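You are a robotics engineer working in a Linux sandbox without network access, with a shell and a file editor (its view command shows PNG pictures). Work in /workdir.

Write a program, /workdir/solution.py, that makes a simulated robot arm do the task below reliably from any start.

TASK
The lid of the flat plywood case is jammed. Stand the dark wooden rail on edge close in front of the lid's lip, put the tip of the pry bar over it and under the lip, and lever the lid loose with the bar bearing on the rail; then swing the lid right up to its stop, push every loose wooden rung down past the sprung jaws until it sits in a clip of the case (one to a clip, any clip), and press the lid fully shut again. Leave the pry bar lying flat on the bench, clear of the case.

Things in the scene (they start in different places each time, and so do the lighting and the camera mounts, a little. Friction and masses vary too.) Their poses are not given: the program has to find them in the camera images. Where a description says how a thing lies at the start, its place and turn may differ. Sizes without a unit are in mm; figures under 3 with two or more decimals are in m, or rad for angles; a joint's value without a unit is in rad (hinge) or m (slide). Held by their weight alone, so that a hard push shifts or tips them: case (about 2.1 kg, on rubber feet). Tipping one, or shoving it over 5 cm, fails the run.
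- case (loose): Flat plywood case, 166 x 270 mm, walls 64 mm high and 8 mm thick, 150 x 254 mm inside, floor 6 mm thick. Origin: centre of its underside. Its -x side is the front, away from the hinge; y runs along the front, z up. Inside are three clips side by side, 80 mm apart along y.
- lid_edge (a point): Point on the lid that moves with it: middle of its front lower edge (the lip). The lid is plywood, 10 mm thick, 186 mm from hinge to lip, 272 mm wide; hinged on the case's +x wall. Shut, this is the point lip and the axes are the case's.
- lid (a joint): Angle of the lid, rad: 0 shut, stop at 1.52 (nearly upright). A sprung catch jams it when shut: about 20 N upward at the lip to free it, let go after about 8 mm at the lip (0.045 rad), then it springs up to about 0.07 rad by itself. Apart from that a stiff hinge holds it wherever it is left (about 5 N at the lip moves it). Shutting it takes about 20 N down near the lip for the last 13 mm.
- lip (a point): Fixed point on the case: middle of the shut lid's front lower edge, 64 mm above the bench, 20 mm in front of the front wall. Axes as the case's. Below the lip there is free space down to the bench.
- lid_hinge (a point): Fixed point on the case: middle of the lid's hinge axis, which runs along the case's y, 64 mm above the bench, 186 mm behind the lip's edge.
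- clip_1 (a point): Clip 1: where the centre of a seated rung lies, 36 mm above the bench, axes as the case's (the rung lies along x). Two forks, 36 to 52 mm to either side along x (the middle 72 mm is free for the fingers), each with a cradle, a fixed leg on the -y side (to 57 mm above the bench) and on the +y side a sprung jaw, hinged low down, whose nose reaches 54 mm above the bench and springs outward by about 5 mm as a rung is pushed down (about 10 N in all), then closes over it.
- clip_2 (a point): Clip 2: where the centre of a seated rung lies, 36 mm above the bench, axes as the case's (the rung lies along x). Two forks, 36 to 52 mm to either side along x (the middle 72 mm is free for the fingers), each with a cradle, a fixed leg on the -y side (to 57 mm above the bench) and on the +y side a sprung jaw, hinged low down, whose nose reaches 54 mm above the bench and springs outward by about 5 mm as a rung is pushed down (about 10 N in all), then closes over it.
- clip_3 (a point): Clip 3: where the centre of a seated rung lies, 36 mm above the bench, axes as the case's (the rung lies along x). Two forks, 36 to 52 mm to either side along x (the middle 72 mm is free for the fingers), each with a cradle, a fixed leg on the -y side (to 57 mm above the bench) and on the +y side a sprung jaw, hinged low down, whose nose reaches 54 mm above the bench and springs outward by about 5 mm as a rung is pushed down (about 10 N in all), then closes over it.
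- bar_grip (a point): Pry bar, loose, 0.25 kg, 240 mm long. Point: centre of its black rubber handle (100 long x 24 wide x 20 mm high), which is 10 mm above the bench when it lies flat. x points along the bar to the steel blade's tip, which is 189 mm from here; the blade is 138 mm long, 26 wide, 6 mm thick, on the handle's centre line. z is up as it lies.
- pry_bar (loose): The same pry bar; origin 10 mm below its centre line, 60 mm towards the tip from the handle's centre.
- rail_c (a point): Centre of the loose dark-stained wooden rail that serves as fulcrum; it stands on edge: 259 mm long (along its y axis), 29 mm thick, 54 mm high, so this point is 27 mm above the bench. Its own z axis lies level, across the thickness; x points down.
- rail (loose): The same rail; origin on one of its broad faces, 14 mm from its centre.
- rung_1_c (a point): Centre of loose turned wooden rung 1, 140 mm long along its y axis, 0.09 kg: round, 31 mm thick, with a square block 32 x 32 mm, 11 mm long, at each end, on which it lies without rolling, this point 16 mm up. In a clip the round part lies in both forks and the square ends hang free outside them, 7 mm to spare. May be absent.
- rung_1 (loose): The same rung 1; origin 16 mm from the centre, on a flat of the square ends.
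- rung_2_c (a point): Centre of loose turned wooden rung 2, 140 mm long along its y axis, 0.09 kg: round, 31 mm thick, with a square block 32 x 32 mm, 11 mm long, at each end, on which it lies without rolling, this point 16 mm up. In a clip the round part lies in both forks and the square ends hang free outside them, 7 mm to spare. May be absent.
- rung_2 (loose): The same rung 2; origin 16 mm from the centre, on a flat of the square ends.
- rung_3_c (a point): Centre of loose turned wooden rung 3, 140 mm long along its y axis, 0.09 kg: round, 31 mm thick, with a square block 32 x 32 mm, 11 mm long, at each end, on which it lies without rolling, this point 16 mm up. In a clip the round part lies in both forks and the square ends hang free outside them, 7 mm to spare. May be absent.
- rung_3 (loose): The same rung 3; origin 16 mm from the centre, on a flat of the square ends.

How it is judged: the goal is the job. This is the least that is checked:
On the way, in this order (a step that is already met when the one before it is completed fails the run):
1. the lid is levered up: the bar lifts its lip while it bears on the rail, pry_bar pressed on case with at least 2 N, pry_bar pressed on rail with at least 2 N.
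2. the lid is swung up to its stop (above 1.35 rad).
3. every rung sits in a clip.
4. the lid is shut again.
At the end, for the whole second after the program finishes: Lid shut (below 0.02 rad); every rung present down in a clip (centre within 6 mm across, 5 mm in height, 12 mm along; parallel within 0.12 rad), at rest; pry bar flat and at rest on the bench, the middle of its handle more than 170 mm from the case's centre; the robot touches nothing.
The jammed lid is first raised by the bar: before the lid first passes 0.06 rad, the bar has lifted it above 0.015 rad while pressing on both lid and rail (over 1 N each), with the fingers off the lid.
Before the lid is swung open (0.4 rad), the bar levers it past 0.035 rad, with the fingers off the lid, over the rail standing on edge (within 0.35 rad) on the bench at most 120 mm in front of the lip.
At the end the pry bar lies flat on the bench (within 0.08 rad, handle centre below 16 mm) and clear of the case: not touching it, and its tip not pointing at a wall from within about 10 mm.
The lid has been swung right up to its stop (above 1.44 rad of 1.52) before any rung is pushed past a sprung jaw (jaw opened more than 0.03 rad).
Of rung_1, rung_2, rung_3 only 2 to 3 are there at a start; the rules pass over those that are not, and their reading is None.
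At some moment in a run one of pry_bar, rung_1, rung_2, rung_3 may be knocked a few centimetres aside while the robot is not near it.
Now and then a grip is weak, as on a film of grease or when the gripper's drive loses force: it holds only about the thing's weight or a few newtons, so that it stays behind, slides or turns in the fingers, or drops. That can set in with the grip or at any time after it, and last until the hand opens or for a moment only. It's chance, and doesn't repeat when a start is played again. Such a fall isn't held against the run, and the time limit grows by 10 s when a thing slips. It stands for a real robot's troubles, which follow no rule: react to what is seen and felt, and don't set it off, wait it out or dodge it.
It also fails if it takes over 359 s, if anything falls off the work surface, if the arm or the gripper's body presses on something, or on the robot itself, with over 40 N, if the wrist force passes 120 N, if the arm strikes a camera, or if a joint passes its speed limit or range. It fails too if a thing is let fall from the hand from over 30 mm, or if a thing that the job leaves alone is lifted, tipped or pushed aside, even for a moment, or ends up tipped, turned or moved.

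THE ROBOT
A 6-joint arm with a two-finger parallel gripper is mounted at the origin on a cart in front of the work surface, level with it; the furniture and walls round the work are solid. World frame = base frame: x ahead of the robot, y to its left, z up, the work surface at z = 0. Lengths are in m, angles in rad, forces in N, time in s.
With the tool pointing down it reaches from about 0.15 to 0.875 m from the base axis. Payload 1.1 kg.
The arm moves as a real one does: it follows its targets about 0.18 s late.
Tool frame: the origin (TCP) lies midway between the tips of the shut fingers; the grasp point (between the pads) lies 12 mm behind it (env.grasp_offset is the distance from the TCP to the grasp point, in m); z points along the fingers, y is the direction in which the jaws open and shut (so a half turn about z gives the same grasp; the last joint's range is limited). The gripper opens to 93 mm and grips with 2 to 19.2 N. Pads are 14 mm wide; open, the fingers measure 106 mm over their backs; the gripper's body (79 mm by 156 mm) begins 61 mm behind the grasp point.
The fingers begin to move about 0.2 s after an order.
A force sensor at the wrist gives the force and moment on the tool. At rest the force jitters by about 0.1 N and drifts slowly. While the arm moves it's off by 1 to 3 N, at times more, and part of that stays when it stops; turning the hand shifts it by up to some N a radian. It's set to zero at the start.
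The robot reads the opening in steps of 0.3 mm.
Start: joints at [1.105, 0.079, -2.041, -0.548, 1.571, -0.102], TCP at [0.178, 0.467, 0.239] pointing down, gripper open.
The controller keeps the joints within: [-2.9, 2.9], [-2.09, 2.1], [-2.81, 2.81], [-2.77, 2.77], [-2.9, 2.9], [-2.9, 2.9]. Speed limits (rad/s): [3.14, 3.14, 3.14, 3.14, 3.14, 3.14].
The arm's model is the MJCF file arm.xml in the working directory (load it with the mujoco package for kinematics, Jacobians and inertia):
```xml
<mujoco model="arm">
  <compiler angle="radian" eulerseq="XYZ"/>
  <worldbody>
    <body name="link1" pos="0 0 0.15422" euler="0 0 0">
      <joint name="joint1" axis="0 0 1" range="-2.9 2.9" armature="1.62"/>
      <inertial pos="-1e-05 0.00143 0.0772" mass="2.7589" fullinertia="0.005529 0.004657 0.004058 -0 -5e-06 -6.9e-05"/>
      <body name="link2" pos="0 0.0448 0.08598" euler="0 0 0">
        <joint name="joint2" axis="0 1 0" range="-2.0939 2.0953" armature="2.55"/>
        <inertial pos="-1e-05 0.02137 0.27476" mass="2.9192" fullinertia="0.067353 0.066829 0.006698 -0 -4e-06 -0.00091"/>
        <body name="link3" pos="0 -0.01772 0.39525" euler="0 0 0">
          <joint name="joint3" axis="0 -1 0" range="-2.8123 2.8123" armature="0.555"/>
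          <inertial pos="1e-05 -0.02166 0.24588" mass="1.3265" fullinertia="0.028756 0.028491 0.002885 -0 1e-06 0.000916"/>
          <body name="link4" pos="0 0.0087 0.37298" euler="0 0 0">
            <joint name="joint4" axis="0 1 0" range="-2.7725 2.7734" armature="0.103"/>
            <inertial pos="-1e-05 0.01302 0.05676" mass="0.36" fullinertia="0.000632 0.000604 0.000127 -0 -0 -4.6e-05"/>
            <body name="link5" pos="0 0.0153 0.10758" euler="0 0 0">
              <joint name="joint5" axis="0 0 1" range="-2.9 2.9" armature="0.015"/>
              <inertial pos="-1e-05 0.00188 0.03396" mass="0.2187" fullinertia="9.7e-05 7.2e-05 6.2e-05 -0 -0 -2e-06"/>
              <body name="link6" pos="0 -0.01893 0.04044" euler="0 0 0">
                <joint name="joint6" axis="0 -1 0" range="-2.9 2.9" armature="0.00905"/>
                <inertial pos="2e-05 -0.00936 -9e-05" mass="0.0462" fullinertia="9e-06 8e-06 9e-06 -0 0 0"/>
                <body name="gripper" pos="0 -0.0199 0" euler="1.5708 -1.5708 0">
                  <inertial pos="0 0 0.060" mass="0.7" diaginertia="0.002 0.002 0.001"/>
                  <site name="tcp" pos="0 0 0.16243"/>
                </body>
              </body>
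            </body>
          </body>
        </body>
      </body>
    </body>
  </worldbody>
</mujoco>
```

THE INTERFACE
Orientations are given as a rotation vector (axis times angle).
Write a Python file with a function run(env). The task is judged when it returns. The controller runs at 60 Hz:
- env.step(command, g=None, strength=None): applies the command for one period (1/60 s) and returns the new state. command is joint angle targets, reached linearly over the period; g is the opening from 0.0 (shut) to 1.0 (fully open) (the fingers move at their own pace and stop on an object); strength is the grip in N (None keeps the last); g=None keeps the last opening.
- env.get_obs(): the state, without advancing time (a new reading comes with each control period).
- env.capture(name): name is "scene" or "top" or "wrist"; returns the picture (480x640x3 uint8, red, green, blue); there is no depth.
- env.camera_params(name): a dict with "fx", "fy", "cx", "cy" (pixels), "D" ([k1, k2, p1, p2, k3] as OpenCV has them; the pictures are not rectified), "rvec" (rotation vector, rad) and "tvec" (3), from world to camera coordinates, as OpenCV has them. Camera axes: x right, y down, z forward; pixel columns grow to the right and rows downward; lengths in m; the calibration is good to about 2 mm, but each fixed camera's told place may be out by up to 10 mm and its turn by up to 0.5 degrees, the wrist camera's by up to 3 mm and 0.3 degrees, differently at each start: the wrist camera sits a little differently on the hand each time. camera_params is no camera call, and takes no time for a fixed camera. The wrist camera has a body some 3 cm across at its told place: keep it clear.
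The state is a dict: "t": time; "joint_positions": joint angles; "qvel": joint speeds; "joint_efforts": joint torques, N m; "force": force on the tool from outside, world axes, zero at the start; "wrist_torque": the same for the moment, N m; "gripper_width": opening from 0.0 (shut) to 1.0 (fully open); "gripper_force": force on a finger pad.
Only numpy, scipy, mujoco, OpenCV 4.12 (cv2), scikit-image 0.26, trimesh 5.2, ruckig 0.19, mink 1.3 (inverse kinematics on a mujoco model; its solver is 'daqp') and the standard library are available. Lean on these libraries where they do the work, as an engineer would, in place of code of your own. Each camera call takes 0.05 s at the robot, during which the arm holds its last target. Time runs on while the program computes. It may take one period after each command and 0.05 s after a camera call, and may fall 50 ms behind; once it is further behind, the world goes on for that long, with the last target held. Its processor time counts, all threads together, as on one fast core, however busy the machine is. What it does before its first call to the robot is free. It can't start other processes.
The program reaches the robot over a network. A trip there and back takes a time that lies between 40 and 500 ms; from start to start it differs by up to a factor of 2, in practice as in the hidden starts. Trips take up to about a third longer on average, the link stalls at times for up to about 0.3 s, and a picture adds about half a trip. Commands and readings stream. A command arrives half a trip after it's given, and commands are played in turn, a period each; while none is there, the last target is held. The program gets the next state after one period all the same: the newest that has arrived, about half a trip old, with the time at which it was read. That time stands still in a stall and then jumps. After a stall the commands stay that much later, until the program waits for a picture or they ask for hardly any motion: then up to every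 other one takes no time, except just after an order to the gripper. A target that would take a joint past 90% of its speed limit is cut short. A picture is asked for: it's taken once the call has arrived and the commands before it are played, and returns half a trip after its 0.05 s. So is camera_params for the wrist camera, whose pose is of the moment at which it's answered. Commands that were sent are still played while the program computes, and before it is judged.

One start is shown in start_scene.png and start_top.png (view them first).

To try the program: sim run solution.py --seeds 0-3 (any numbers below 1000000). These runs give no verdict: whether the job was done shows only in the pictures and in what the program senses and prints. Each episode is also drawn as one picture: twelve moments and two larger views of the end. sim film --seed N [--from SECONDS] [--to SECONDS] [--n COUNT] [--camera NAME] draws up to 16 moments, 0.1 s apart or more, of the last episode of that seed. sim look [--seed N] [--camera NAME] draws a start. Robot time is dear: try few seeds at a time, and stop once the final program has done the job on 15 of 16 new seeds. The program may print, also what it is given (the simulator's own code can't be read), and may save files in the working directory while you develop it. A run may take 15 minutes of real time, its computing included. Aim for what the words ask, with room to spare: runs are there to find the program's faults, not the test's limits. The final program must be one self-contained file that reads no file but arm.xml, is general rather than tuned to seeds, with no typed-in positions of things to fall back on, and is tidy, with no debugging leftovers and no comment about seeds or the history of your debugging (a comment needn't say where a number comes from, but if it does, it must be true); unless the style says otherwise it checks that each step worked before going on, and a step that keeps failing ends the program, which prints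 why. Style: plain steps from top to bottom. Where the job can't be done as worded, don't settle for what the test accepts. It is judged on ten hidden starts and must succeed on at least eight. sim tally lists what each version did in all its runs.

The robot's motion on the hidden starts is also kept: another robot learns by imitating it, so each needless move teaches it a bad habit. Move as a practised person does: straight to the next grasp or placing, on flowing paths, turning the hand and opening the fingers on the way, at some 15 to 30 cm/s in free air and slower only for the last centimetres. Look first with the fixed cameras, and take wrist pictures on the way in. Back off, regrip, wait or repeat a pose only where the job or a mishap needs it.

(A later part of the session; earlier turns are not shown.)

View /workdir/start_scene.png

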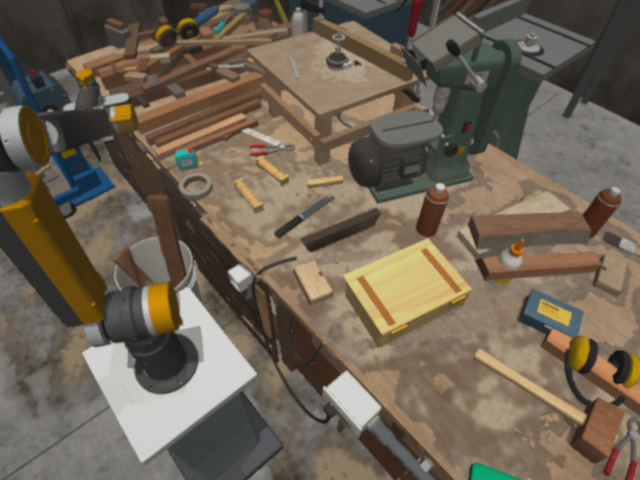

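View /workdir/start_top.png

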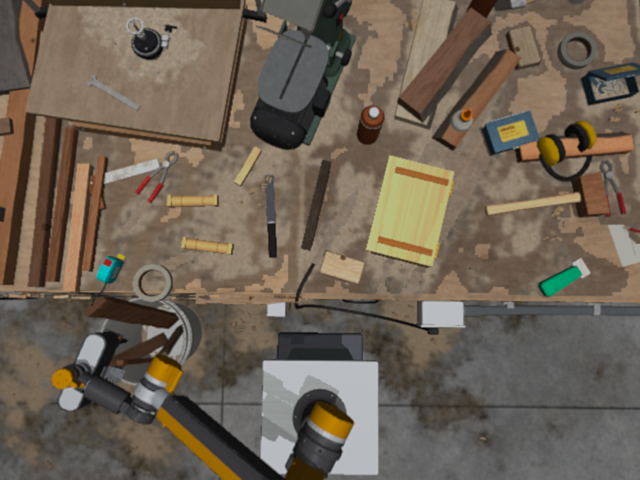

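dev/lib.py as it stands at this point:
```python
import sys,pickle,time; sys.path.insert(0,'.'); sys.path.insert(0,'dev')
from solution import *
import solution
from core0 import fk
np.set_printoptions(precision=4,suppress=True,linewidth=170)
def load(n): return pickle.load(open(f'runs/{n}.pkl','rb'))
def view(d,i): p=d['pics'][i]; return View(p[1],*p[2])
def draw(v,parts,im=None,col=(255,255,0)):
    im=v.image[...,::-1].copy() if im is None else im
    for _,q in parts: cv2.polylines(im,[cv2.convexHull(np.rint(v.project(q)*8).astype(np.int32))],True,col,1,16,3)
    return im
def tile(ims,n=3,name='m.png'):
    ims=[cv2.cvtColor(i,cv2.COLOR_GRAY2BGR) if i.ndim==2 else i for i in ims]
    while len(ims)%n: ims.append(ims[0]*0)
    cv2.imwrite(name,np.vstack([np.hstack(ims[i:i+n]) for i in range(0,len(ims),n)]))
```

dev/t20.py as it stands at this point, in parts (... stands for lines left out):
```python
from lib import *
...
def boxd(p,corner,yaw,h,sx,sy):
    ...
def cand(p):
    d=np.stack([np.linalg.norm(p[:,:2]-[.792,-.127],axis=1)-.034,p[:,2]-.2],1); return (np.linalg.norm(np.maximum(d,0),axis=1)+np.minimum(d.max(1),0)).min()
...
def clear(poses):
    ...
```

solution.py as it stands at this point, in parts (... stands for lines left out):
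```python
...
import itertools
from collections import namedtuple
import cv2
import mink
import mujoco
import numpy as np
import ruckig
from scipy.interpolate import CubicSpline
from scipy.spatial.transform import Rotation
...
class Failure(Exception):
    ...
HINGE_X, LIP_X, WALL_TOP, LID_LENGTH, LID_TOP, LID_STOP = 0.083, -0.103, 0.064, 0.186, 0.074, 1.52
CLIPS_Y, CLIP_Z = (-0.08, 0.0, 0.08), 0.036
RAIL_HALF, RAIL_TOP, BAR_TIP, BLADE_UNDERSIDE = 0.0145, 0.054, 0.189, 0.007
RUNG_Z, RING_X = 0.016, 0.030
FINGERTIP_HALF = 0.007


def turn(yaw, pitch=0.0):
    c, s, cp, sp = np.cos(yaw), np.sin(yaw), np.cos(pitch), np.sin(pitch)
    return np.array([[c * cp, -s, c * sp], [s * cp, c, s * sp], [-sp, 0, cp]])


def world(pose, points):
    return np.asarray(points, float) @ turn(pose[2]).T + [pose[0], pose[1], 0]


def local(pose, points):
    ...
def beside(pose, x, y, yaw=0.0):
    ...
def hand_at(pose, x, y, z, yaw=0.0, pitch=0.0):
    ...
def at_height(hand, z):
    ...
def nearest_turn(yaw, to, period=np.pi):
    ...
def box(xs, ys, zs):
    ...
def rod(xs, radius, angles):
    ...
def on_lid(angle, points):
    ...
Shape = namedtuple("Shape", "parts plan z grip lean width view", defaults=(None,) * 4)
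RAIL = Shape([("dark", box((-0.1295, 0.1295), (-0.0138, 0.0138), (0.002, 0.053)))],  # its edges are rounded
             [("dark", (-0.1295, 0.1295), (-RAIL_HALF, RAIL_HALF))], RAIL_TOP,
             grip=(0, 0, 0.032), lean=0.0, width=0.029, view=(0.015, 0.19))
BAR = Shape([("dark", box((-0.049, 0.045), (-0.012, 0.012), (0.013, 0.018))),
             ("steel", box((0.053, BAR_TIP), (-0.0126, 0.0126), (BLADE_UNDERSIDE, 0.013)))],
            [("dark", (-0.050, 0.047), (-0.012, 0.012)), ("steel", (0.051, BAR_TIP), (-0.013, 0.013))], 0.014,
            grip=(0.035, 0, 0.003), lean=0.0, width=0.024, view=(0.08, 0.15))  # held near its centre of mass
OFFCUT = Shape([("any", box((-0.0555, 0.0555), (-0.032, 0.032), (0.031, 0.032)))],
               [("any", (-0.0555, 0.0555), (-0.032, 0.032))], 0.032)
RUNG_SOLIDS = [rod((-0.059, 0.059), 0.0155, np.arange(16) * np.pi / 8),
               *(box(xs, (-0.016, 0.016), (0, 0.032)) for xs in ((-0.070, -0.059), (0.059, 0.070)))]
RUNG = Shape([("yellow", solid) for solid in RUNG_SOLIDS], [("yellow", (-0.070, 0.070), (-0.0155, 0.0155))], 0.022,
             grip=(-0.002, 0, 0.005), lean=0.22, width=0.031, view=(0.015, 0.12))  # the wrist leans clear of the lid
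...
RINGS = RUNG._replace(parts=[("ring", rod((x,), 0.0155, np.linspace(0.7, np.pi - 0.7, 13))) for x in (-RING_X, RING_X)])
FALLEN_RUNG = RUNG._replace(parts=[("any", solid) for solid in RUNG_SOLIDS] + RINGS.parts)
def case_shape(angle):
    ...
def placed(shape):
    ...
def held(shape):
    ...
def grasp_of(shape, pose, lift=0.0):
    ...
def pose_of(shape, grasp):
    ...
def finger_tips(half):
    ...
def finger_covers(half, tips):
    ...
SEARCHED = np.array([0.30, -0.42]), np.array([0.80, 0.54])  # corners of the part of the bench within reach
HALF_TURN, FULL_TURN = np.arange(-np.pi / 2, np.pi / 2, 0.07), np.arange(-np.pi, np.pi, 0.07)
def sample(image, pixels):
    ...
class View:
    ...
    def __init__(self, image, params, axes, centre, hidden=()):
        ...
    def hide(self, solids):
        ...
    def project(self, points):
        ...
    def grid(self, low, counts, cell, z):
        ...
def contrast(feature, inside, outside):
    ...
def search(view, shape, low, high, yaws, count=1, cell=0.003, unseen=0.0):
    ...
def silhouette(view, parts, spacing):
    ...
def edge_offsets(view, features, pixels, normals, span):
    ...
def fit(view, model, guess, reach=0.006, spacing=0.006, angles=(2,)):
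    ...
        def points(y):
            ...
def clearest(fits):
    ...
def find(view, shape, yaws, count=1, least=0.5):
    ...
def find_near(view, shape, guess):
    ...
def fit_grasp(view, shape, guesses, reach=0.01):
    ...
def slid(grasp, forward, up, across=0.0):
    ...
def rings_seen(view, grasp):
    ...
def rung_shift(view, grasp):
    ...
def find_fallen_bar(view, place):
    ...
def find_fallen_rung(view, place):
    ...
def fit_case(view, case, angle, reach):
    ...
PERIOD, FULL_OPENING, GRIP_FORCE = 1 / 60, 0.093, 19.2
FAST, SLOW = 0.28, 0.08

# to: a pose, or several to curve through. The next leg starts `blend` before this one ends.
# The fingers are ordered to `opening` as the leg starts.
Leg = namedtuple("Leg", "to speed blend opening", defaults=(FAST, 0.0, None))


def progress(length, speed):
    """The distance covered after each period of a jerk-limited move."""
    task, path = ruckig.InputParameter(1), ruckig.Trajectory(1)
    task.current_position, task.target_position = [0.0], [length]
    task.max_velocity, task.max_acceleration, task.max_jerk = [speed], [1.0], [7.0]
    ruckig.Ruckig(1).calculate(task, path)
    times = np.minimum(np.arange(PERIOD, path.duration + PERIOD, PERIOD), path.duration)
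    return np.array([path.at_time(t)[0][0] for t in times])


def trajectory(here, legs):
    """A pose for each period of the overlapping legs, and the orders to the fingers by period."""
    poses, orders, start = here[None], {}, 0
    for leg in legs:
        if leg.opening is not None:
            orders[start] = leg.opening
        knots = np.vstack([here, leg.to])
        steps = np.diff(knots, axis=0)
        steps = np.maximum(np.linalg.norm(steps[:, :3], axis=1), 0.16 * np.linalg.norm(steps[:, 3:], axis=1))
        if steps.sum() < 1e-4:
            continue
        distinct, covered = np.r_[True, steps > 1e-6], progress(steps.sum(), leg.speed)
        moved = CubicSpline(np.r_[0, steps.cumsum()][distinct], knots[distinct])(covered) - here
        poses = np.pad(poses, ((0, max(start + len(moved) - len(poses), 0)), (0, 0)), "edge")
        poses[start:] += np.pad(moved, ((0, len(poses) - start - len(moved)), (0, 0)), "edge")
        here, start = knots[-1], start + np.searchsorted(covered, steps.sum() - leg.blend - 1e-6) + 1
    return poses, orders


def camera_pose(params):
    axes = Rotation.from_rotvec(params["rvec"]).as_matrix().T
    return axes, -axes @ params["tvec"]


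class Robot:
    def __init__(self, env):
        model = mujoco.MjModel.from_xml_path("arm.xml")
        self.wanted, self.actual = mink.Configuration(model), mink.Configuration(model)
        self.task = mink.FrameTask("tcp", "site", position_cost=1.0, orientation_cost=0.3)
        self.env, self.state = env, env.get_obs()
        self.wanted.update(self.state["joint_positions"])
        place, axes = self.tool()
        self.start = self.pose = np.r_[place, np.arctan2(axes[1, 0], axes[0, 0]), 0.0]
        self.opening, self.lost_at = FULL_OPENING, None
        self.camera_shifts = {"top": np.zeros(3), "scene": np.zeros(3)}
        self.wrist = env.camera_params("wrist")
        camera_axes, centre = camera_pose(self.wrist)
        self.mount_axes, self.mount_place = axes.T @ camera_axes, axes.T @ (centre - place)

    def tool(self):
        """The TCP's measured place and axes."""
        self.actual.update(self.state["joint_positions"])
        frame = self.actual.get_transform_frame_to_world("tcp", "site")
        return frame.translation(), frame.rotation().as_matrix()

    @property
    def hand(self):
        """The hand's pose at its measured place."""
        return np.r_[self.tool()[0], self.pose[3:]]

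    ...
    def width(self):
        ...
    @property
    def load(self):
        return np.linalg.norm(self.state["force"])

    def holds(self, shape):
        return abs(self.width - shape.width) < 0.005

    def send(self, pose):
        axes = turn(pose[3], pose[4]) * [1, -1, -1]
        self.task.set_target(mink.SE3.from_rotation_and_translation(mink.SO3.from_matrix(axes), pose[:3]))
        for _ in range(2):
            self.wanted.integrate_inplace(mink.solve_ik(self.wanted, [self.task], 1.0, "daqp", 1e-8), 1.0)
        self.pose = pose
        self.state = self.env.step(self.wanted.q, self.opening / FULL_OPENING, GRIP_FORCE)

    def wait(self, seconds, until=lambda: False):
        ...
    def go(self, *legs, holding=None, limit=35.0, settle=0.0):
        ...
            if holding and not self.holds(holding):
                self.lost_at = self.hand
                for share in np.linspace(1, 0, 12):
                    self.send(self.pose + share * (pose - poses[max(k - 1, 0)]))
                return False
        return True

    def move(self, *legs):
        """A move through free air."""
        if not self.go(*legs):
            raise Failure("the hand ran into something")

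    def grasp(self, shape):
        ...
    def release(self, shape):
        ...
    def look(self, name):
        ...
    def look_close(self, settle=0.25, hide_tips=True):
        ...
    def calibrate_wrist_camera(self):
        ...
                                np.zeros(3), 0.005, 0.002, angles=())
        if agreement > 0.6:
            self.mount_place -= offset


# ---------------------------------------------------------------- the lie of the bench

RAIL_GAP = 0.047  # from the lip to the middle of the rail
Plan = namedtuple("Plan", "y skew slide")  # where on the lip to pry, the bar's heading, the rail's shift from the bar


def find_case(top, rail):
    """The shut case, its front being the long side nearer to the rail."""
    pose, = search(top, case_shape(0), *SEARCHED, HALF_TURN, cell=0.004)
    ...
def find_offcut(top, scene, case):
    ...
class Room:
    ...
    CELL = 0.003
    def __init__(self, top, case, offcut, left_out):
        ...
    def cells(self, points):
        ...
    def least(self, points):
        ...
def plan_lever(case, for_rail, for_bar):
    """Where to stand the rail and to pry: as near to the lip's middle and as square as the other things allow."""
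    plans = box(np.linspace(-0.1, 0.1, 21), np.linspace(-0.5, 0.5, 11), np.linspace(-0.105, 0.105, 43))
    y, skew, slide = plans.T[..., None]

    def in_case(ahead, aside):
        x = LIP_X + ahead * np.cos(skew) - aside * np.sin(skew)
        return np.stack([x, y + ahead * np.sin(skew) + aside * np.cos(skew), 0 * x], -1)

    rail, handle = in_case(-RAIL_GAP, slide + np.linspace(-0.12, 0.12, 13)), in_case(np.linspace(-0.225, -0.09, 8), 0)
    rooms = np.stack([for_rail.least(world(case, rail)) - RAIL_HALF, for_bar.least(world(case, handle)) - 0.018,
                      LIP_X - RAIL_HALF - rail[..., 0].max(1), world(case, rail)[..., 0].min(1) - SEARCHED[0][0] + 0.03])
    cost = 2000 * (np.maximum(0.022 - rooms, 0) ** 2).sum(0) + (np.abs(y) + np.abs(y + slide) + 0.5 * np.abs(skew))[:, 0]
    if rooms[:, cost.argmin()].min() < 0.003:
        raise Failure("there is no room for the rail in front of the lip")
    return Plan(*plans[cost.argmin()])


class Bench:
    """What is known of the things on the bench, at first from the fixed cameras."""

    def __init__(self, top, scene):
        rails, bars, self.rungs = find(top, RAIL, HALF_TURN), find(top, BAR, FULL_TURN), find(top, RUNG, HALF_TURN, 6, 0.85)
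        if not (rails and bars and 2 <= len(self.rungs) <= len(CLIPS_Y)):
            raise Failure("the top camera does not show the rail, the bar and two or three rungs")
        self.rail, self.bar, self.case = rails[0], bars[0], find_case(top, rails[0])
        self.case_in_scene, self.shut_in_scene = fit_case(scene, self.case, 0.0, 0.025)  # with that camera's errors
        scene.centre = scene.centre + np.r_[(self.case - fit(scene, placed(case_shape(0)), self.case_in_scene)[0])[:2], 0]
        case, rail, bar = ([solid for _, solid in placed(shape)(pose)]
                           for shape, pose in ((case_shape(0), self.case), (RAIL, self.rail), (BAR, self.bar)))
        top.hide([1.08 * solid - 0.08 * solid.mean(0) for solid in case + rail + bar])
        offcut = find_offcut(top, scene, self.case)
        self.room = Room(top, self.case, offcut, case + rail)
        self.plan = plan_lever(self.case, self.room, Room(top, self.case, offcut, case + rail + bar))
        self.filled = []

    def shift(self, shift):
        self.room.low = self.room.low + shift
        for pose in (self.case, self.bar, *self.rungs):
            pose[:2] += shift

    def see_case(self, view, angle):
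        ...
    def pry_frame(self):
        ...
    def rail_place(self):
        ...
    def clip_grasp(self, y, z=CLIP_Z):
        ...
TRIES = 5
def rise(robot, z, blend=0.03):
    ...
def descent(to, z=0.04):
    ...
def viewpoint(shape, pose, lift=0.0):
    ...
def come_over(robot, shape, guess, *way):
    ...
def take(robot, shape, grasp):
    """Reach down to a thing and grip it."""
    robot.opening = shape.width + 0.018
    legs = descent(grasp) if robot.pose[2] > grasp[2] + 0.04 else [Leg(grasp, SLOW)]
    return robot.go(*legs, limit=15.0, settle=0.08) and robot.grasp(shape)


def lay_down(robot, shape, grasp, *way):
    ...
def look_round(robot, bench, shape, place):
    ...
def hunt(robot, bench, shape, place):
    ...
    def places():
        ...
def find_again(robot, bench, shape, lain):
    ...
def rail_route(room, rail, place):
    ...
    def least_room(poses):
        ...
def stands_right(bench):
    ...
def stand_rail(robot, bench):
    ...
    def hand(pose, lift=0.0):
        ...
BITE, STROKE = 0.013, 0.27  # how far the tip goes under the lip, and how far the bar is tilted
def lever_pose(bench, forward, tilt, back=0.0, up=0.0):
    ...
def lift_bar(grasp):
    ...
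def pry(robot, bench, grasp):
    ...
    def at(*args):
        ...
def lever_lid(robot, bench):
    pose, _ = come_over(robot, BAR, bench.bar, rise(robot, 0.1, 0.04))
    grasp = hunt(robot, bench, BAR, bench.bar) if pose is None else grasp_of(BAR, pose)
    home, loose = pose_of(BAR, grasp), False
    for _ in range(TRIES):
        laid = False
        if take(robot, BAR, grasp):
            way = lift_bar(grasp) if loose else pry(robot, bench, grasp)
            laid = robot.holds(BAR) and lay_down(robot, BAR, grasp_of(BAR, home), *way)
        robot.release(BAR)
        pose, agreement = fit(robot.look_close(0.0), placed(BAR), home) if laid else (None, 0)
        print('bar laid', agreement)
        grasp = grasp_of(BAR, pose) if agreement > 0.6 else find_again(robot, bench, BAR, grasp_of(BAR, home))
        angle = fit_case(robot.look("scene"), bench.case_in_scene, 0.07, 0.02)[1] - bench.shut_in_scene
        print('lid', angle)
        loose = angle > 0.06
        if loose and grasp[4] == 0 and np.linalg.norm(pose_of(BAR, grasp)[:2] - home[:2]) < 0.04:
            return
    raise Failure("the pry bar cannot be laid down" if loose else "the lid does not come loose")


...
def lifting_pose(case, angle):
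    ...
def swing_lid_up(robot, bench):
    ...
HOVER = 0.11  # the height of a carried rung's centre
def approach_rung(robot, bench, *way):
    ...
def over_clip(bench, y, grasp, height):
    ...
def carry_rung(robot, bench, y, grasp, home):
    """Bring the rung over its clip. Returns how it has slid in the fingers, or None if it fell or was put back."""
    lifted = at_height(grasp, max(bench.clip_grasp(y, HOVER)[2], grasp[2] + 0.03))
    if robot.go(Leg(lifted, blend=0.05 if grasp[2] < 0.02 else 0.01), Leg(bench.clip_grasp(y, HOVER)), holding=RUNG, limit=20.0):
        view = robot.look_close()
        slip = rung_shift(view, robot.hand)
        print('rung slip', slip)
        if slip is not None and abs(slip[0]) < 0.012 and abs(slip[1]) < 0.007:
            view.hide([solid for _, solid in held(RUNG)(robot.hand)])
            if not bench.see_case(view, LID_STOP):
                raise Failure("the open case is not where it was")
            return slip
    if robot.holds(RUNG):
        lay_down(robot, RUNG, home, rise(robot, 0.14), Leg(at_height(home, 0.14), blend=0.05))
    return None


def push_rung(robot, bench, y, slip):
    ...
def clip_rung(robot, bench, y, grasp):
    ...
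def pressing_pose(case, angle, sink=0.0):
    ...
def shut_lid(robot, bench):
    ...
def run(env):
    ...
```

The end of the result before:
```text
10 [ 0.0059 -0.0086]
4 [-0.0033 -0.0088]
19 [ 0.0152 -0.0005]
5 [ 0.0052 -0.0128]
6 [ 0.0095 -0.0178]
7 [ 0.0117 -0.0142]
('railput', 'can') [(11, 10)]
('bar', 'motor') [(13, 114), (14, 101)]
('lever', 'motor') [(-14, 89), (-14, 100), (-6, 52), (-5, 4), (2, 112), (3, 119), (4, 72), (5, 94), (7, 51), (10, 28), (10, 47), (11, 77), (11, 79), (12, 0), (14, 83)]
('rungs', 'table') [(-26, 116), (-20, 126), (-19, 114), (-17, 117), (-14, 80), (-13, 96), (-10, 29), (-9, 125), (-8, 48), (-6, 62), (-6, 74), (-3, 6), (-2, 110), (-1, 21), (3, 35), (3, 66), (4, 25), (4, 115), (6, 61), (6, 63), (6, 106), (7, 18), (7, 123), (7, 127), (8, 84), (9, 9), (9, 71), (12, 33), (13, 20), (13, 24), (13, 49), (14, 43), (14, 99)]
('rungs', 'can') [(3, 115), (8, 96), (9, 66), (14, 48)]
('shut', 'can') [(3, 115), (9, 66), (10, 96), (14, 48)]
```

```bash
cd /workdir && python - <<'E'
s=open('dev/t20.py').read()
s=s.replace("p[:,:2]-[.792,-.127]","p[:,:2]-CAN").replace("    ph={}\n","""    i,c=L['top',s]; v=View(i,c,*camera_pose(c)); g=cv2.GaussianBlur(v.image.min(2).astype(np.float32),(0,0),2.5); g=(g-cv2.GaussianBlur(g,(0,0),7))[85:145,345:405]; j,k=np.unravel_index(g.argmax(),g.shape)
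    r=v.axes@np.linalg.solve(v.K,[k+345,j+85,1]); CAN=(v.centre+r*(.197-v.centre[2])/r[2])[:2]+[.006,-.01]; cans.append(CAN)
    B.shift(np.array([.007,-.011])); B.rail[:2]+=[.007,-.011]
    ph={}
""").replace("res={}","res={}; cans=[]; L=pickle.load(open('data/looks.pkl','rb'))")
s+="print(cans[6],np.percentile(cans,[0,5,25,50,75,95,100],axis=0))\n"
open('dev/t20.py','w').write(s)
E
python dev/t20.py
```

```text
10 [ 0.0059 -0.0086]
4 [-0.0033 -0.0088]
19 [ 0.0152 -0.0005]
5 [ 0.0052 -0.0128]
6 [ 0.0095 -0.0178]
7 [ 0.0117 -0.0142]
('railtake', 'motor') [(7, 58)]
('railput', 'can') [(-4, 10), (7, 114), (14, 108)]
('bar', 'motor') [(14, 101), (14, 114)]
('bar', 'can') [(13, 10)]
('lever', 'motor') [(-23, 89), (-15, 100), (-11, 52), (-4, 4), (-3, 94), (-3, 119), (0, 51), (1, 28), (1, 47), (5, 0), (6, 72), (6, 77), (6, 83), (7, 12), (9, 112), (10, 33), (11, 79)]
('swing', 'motor') [(13, 89)]
('rungs', 'table') [(-34, 116), (-28, 126), (-27, 114), (-23, 117), (-22, 80), (-19, 29), (-18, 125), (-17, 96), (-16, 48), (-15, 74), (-14, 62), (-12, 6), (-11, 110), (-10, 21), (-5, 66), (-4, 25), (-4, 35), (-4, 115), (-1, 61), (-1, 63), (-1, 106), (-1, 123), (0, 18), (0, 84), (0, 127), (1, 9), (1, 71), (3, 33), (4, 24), (5, 20), (5, 43), (5, 49), (5, 99), (6, 23), (7, 73), (7, 83), (8, 85), (9, 112), (10, 22), (10, 87), (10, 105), (11, 1), (12, 53), (13, 37), (13, 108), (14, 4)]
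('rungs', 'motor') [(10, 117), (11, 96), (12, 114)]
('rungs', 'can') [(-3, 115), (0, 66), (5, 48), (8, 96)]
('shut', 'can') [(-3, 115), (0, 66), (5, 48), (12, 96)]
[ 0.7915 -0.1255] [[ 0.7873 -0.1277]
 [ 0.7883 -0.1273]
 [ 0.7893 -0.126 ]
 [ 0.7898 -0.1254]
 [ 0.7905 -0.1247]
 [ 0.7913 -0.1236]
 [ 0.7917 -0.1227]]
```

```bash
cd /workdir && cp solution.py dev/v10.py && cat > dev/ed.py <<'E'
s=open('/workdir/solution.py').read()
def rep(a,b,n=1):
    global s
    assert s.count(a)==n,(a,s.count(a)); s=s.replace(a,b)
def between(a,b,new):
    global s
    i=s.index(a); j=s.index(b,i); s=s[:i]+new+s[j:]
def save(): open('/workdir/solution.py','w').write(s)
E
python - <<'E'
import sys; sys.path.insert(0,'dev')
from ed import *
rep('''def turn(yaw, pitch=0.0):
    c, s, cp, sp = np.cos(yaw), np.sin(yaw), np.cos(pitch), np.sin(pitch)
    return np.array([[c * cp, -s, c * sp], [s * cp, c, s * sp], [-sp, 0, cp]])
''','''def turn(yaw, pitch=0.0):
    c, s, cp, sp = np.cos(yaw), np.sin(yaw), np.cos(pitch), np.sin(pitch)
    return np.array([[c * cp, -s, c * sp], [s * cp, c, s * sp], [-sp, 0, cp]])
''')
rep('''def progress(length, speed):''','''# The keep-out line for the hand, as x by y: the front of the tall can, the mortiser and the router table,
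# which are fixed at the back of the bench.
KEEP_OUT_Y, KEEP_OUT_X = (0.048, 0.075, 0.245, 0.70), (0.756, 0.699, 0.697, 0.758)
HAND_BODY = box((-0.0395, 0.0395), (-0.078, 0.078), (-0.073, -0.125))


def room_at_back(points):
    return np.interp(points[..., 1], KEEP_OUT_Y, KEEP_OUT_X) - points[..., 0]


def tool_axes(yaw, pitch, roll):
    return Rotation.from_euler("ZXY", (yaw, roll, pitch)).as_matrix() * [1, -1, -1]


def with_roll(pose):
    """A hand's pose and the sideways roll that keeps the long side of its body behind the keep-out line."""
    broadside = np.sin(pose[3])
    if abs(broadside) < 0.8:
        return np.r_[pose, 0.0]
    rolls = -np.sign(broadside) * np.linspace(0, 0.45, 6)
    rooms = [room_at_back(HAND_BODY @ tool_axes(*pose[3:], roll).T + pose[:3]).min() for roll in rolls]
    roll = np.interp(0.005, np.maximum.accumulate(rooms), rolls)
    return np.r_[at_height(pose, max(pose[2], 0.001 + 0.0265 * abs(np.sin(roll)))), roll]  # the lower finger clears the bench


def progress(length, speed):''')
rep('''    """A pose for each period of the overlapping legs, and the orders to the fingers by period."""''','''    """A pose with its roll for each period of the overlapping legs, and the orders to the fingers by period."""''')
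rep("knots = np.vstack([here, leg.to])","knots = np.vstack([here, *map(with_roll, np.atleast_2d(leg.to))])")
rep("self.start = self.pose = np.r_[place, np.arctan2(axes[1, 0], axes[0, 0]), 0.0]","""self.start = np.r_[place, np.arctan2(axes[1, 0], axes[0, 0]), 0.0]
        self.target = np.r_[self.start, 0.0]""")
rep('''    @property
    def hand(self):''','''    @property
    def pose(self):
        """The hand's pose as last commanded."""
        return self.target[:5]

    @property
    def hand(self):''')
between("    def send(self, pose):","    def move(self",'''    def send(self, target):
        rotation = mink.SO3.from_matrix(tool_axes(*target[3:]))
        self.task.set_target(mink.SE3.from_rotation_and_translation(rotation, target[:3]))
        for _ in range(2):
            self.wanted.integrate_inplace(mink.solve_ik(self.wanted, [self.task], 1.0, "daqp", 1e-8), 1.0)
        self.target = target
        self.state = self.env.step(self.wanted.q, self.opening / FULL_OPENING, GRIP_FORCE)

    def wait(self, seconds, until=lambda: False):
        for _ in range(round(seconds / PERIOD)):
            self.send(self.target)
            if until():
                break

    def go(self, *legs, holding=None, limit=35.0, settle=0.0):
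        """Run through the legs in one flowing move and stay for `settle` seconds.

        Stops and returns False if the wrist's load passes the limit or the thing that is held is lost.
        """
        targets, orders = trajectory(self.target, legs)
        targets = np.pad(targets, ((0, round(settle / PERIOD)), (0, 0)), "edge")
        limit = max(limit, self.load + 10)
        for k, target in enumerate(targets):
            self.opening = orders.get(k, self.opening)
            self.send(target)
            if self.load > limit:
                for easing in np.linspace(target, np.r_[self.hand, target[5]], 9)[1:]:
                    self.send(easing)
                return False
            if holding and not self.holds(holding):
                self.lost_at = self.hand
                for share in np.linspace(1, 0, 12):
                    self.send(self.target + share * (target - targets[max(k - 1, 0)]))
                return False
        return True

''')
rep("        if not self.go(*legs):","        if not self.go(*legs, limit=20.0):")
rep('''    rooms = np.stack([for_rail.least(world(case, rail)) - RAIL_HALF, for_bar.least(world(case, handle)) - 0.018,
                      LIP_X - RAIL_HALF - rail[..., 0].max(1), world(case, rail)[..., 0].min(1) - SEARCHED[0][0] + 0.03])
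''','''    hand = np.hstack([in_case(np.linspace(-0.22, -0.10, 13), side) for side in (-0.078, 0.078)])
    rooms = np.stack([for_rail.least(world(case, rail)) - RAIL_HALF, for_bar.least(world(case, handle)) - 0.018,
                      LIP_X - RAIL_HALF - rail[..., 0].max(1), world(case, rail)[..., 0].min(1) - BENCH_EDGE + 0.05,
                      room_at_back(world(case, hand)).min(1)])
''')
rep("RAIL_GAP = 0.047  #","BENCH_EDGE = 0.32  # the x of the bench's front edge\nRAIL_GAP = 0.047  #")
rep('''class Bench:''','''def plan_rest(room, rail, frame):
    """Where to lay the bar down: near the place of levering, with room all round in case it is knocked."""
    poses = box(np.linspace(0.40, 0.56, 17), frame[1] + np.linspace(0.1, 0.35, 26), np.linspace(-1.0, 0.4, 8))
    along = np.linspace(-0.05, BAR_TIP, 9)
    x, y, yaw = poses.T[..., None]
    bars = np.stack([x + along * np.cos(yaw), y + along * np.sin(yaw), 0 * x * along], -1)
    rooms = np.min([room.least(bars), local(rail, bars)[..., 1].min(1) - RAIL_HALF, bars[..., 0].min(1) - BENCH_EDGE], 0)
    way = np.linalg.norm(poses[:, :2] - world(frame, [-BAR_TIP, 0, 0])[:2], axis=1) + 0.08 * np.abs(poses[:, 2] - frame[2])
    return poses[np.argmax(np.minimum(rooms, 0.09) - 0.1 * way)]


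class Bench:''')
rep('''        self.plan = plan_lever(self.case, self.room, Room(top, self.case, offcut, case + rail + bar))
''','''        cleared = Room(top, self.case, offcut, case + rail + bar)
        self.plan = plan_lever(self.case, self.room, cleared)
        self.rest = plan_rest(cleared, self.rail_place(), self.pry_frame())
        self.rungs.sort(key=lambda rung: -rung[0])  # the farthest goes to the nearest clip, so no path skirts the back
''')
rep("for pose in (self.case, self.bar, *self.rungs):","for pose in (self.case, self.bar, self.rest, *self.rungs):")
rep('''    robot.opening = shape.width + 0.018
    legs''','''    robot.opening = shape.width + np.interp(abs(with_roll(grasp)[5]), (0, 0.2), (0.018, 0.010))
    legs''')
rep("    home, loose = pose_of(BAR, grasp), False\n","    home, loose = bench.rest, False\n")
rep("abs(slip[0]) < 0.012 and abs(slip[1]) < 0.007","abs(slip[0]) < 0.012 and -0.010 < slip[1] < 0.007")
save()
E
cat > dev/t21.py <<'E'
from lib import *
L=pickle.load(open('data/looks.pkl','rb'))
def mk(k):
    im,c=L[k]; a,ce=camera_pose(c); return View(im,c,a,ce+[.007,-.011,0])
tiles=[]; pr=solution.plan_rest
def p2(room,*a):
    global rm; rm=room; return pr(room,*a)
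solution.plan_rest=p2
k=int(sys.argv[1])
for s in range(32*k,32*k+32):
    top=mk(('top',s))
    try: b=Bench(top,mk(('scene',s)))
    except Failure as e: print(s,e); continue
    if b.plan.skew or abs(b.plan.y)>.001: print(s,np.array(b.plan))
    im=top.image[...,::-1].copy()
    i,j=np.nonzero((rm.distance<0)&(rm.distance>-.004)); q=top.project(np.c_[rm.low+np.c_[i,j]*rm.CELL,0*i+.02]).astype(int); q=q[(q>=0).all(1)&(q<[640,480]).all(1)]; im[q[:,1],q[:,0]]=(0,0,255)
    for sh,p,c in [(RAIL,b.rail_place(),(0,255,0)),(BAR,b.rest,(255,255,0)),(BAR,beside(b.pry_frame(),BITE-BAR_TIP,0),(0,255,0))]: draw(top,placed(sh)(p),im,c)
    im=im[120:310,170:440].copy(); cv2.putText(im,str(s),(5,20),0,.6,(255,255,0),2); tiles.append(im)
tile(tiles,7,'m%d.png'%k)
E
for i in 0 1 2 3; do python dev/t21.py $i & done; wait; python -c "
import cv2,numpy as np
cv2.imwrite('m.png',np.vstack([cv2.imread('m%d.png'%k) for k in (0,1)]));cv2.imwrite('m0.png',np.vstack([cv2.imread('m%d.png'%k) for k in (2,3)]))"
```

View /workdir/m.png

View /workdir/m0.png

```text
68 [-0.02  0.    0.02]
70 [0.03  0.    0.105]
71 [0.01 0.   0.1 ]
72 [-0.03  0.    0.03]
77 [-0.02  0.    0.02]
83 [-0.02  0.    0.02]
86 [-0.01  0.    0.01]
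89 [-0.07  0.    0.07]
94 [-0.04  0.    0.04]
96 [-0.01  0.    0.01]
100 [-0.06   0.     0.055]
108 [0.08  0.2   0.095]
111 [0.1  0.1  0.08]
114 [0.04  0.1   0.105]
119 [-0.03  0.    0.03]
33 [-0.02  0.    0.02]
44 [0.04  0.    0.075]
47 [-0.03  0.    0.03]
51 [-0.03  0.    0.03]
52 [-0.06   0.     0.055]
53 [0.04 0.   0.1 ]
54 [0.02 0.   0.1 ]
60 [ 0.02  0.   -0.02]
63 [-0.01  0.    0.01]
4 [-0.04  0.    0.04]
5 [-0.01  0.    0.01]
10 [0.05  0.5   0.105]
12 [-0.02  0.    0.02]
19 [-0.09  0.1   0.09]
28 [-0.02   0.     0.045]
```

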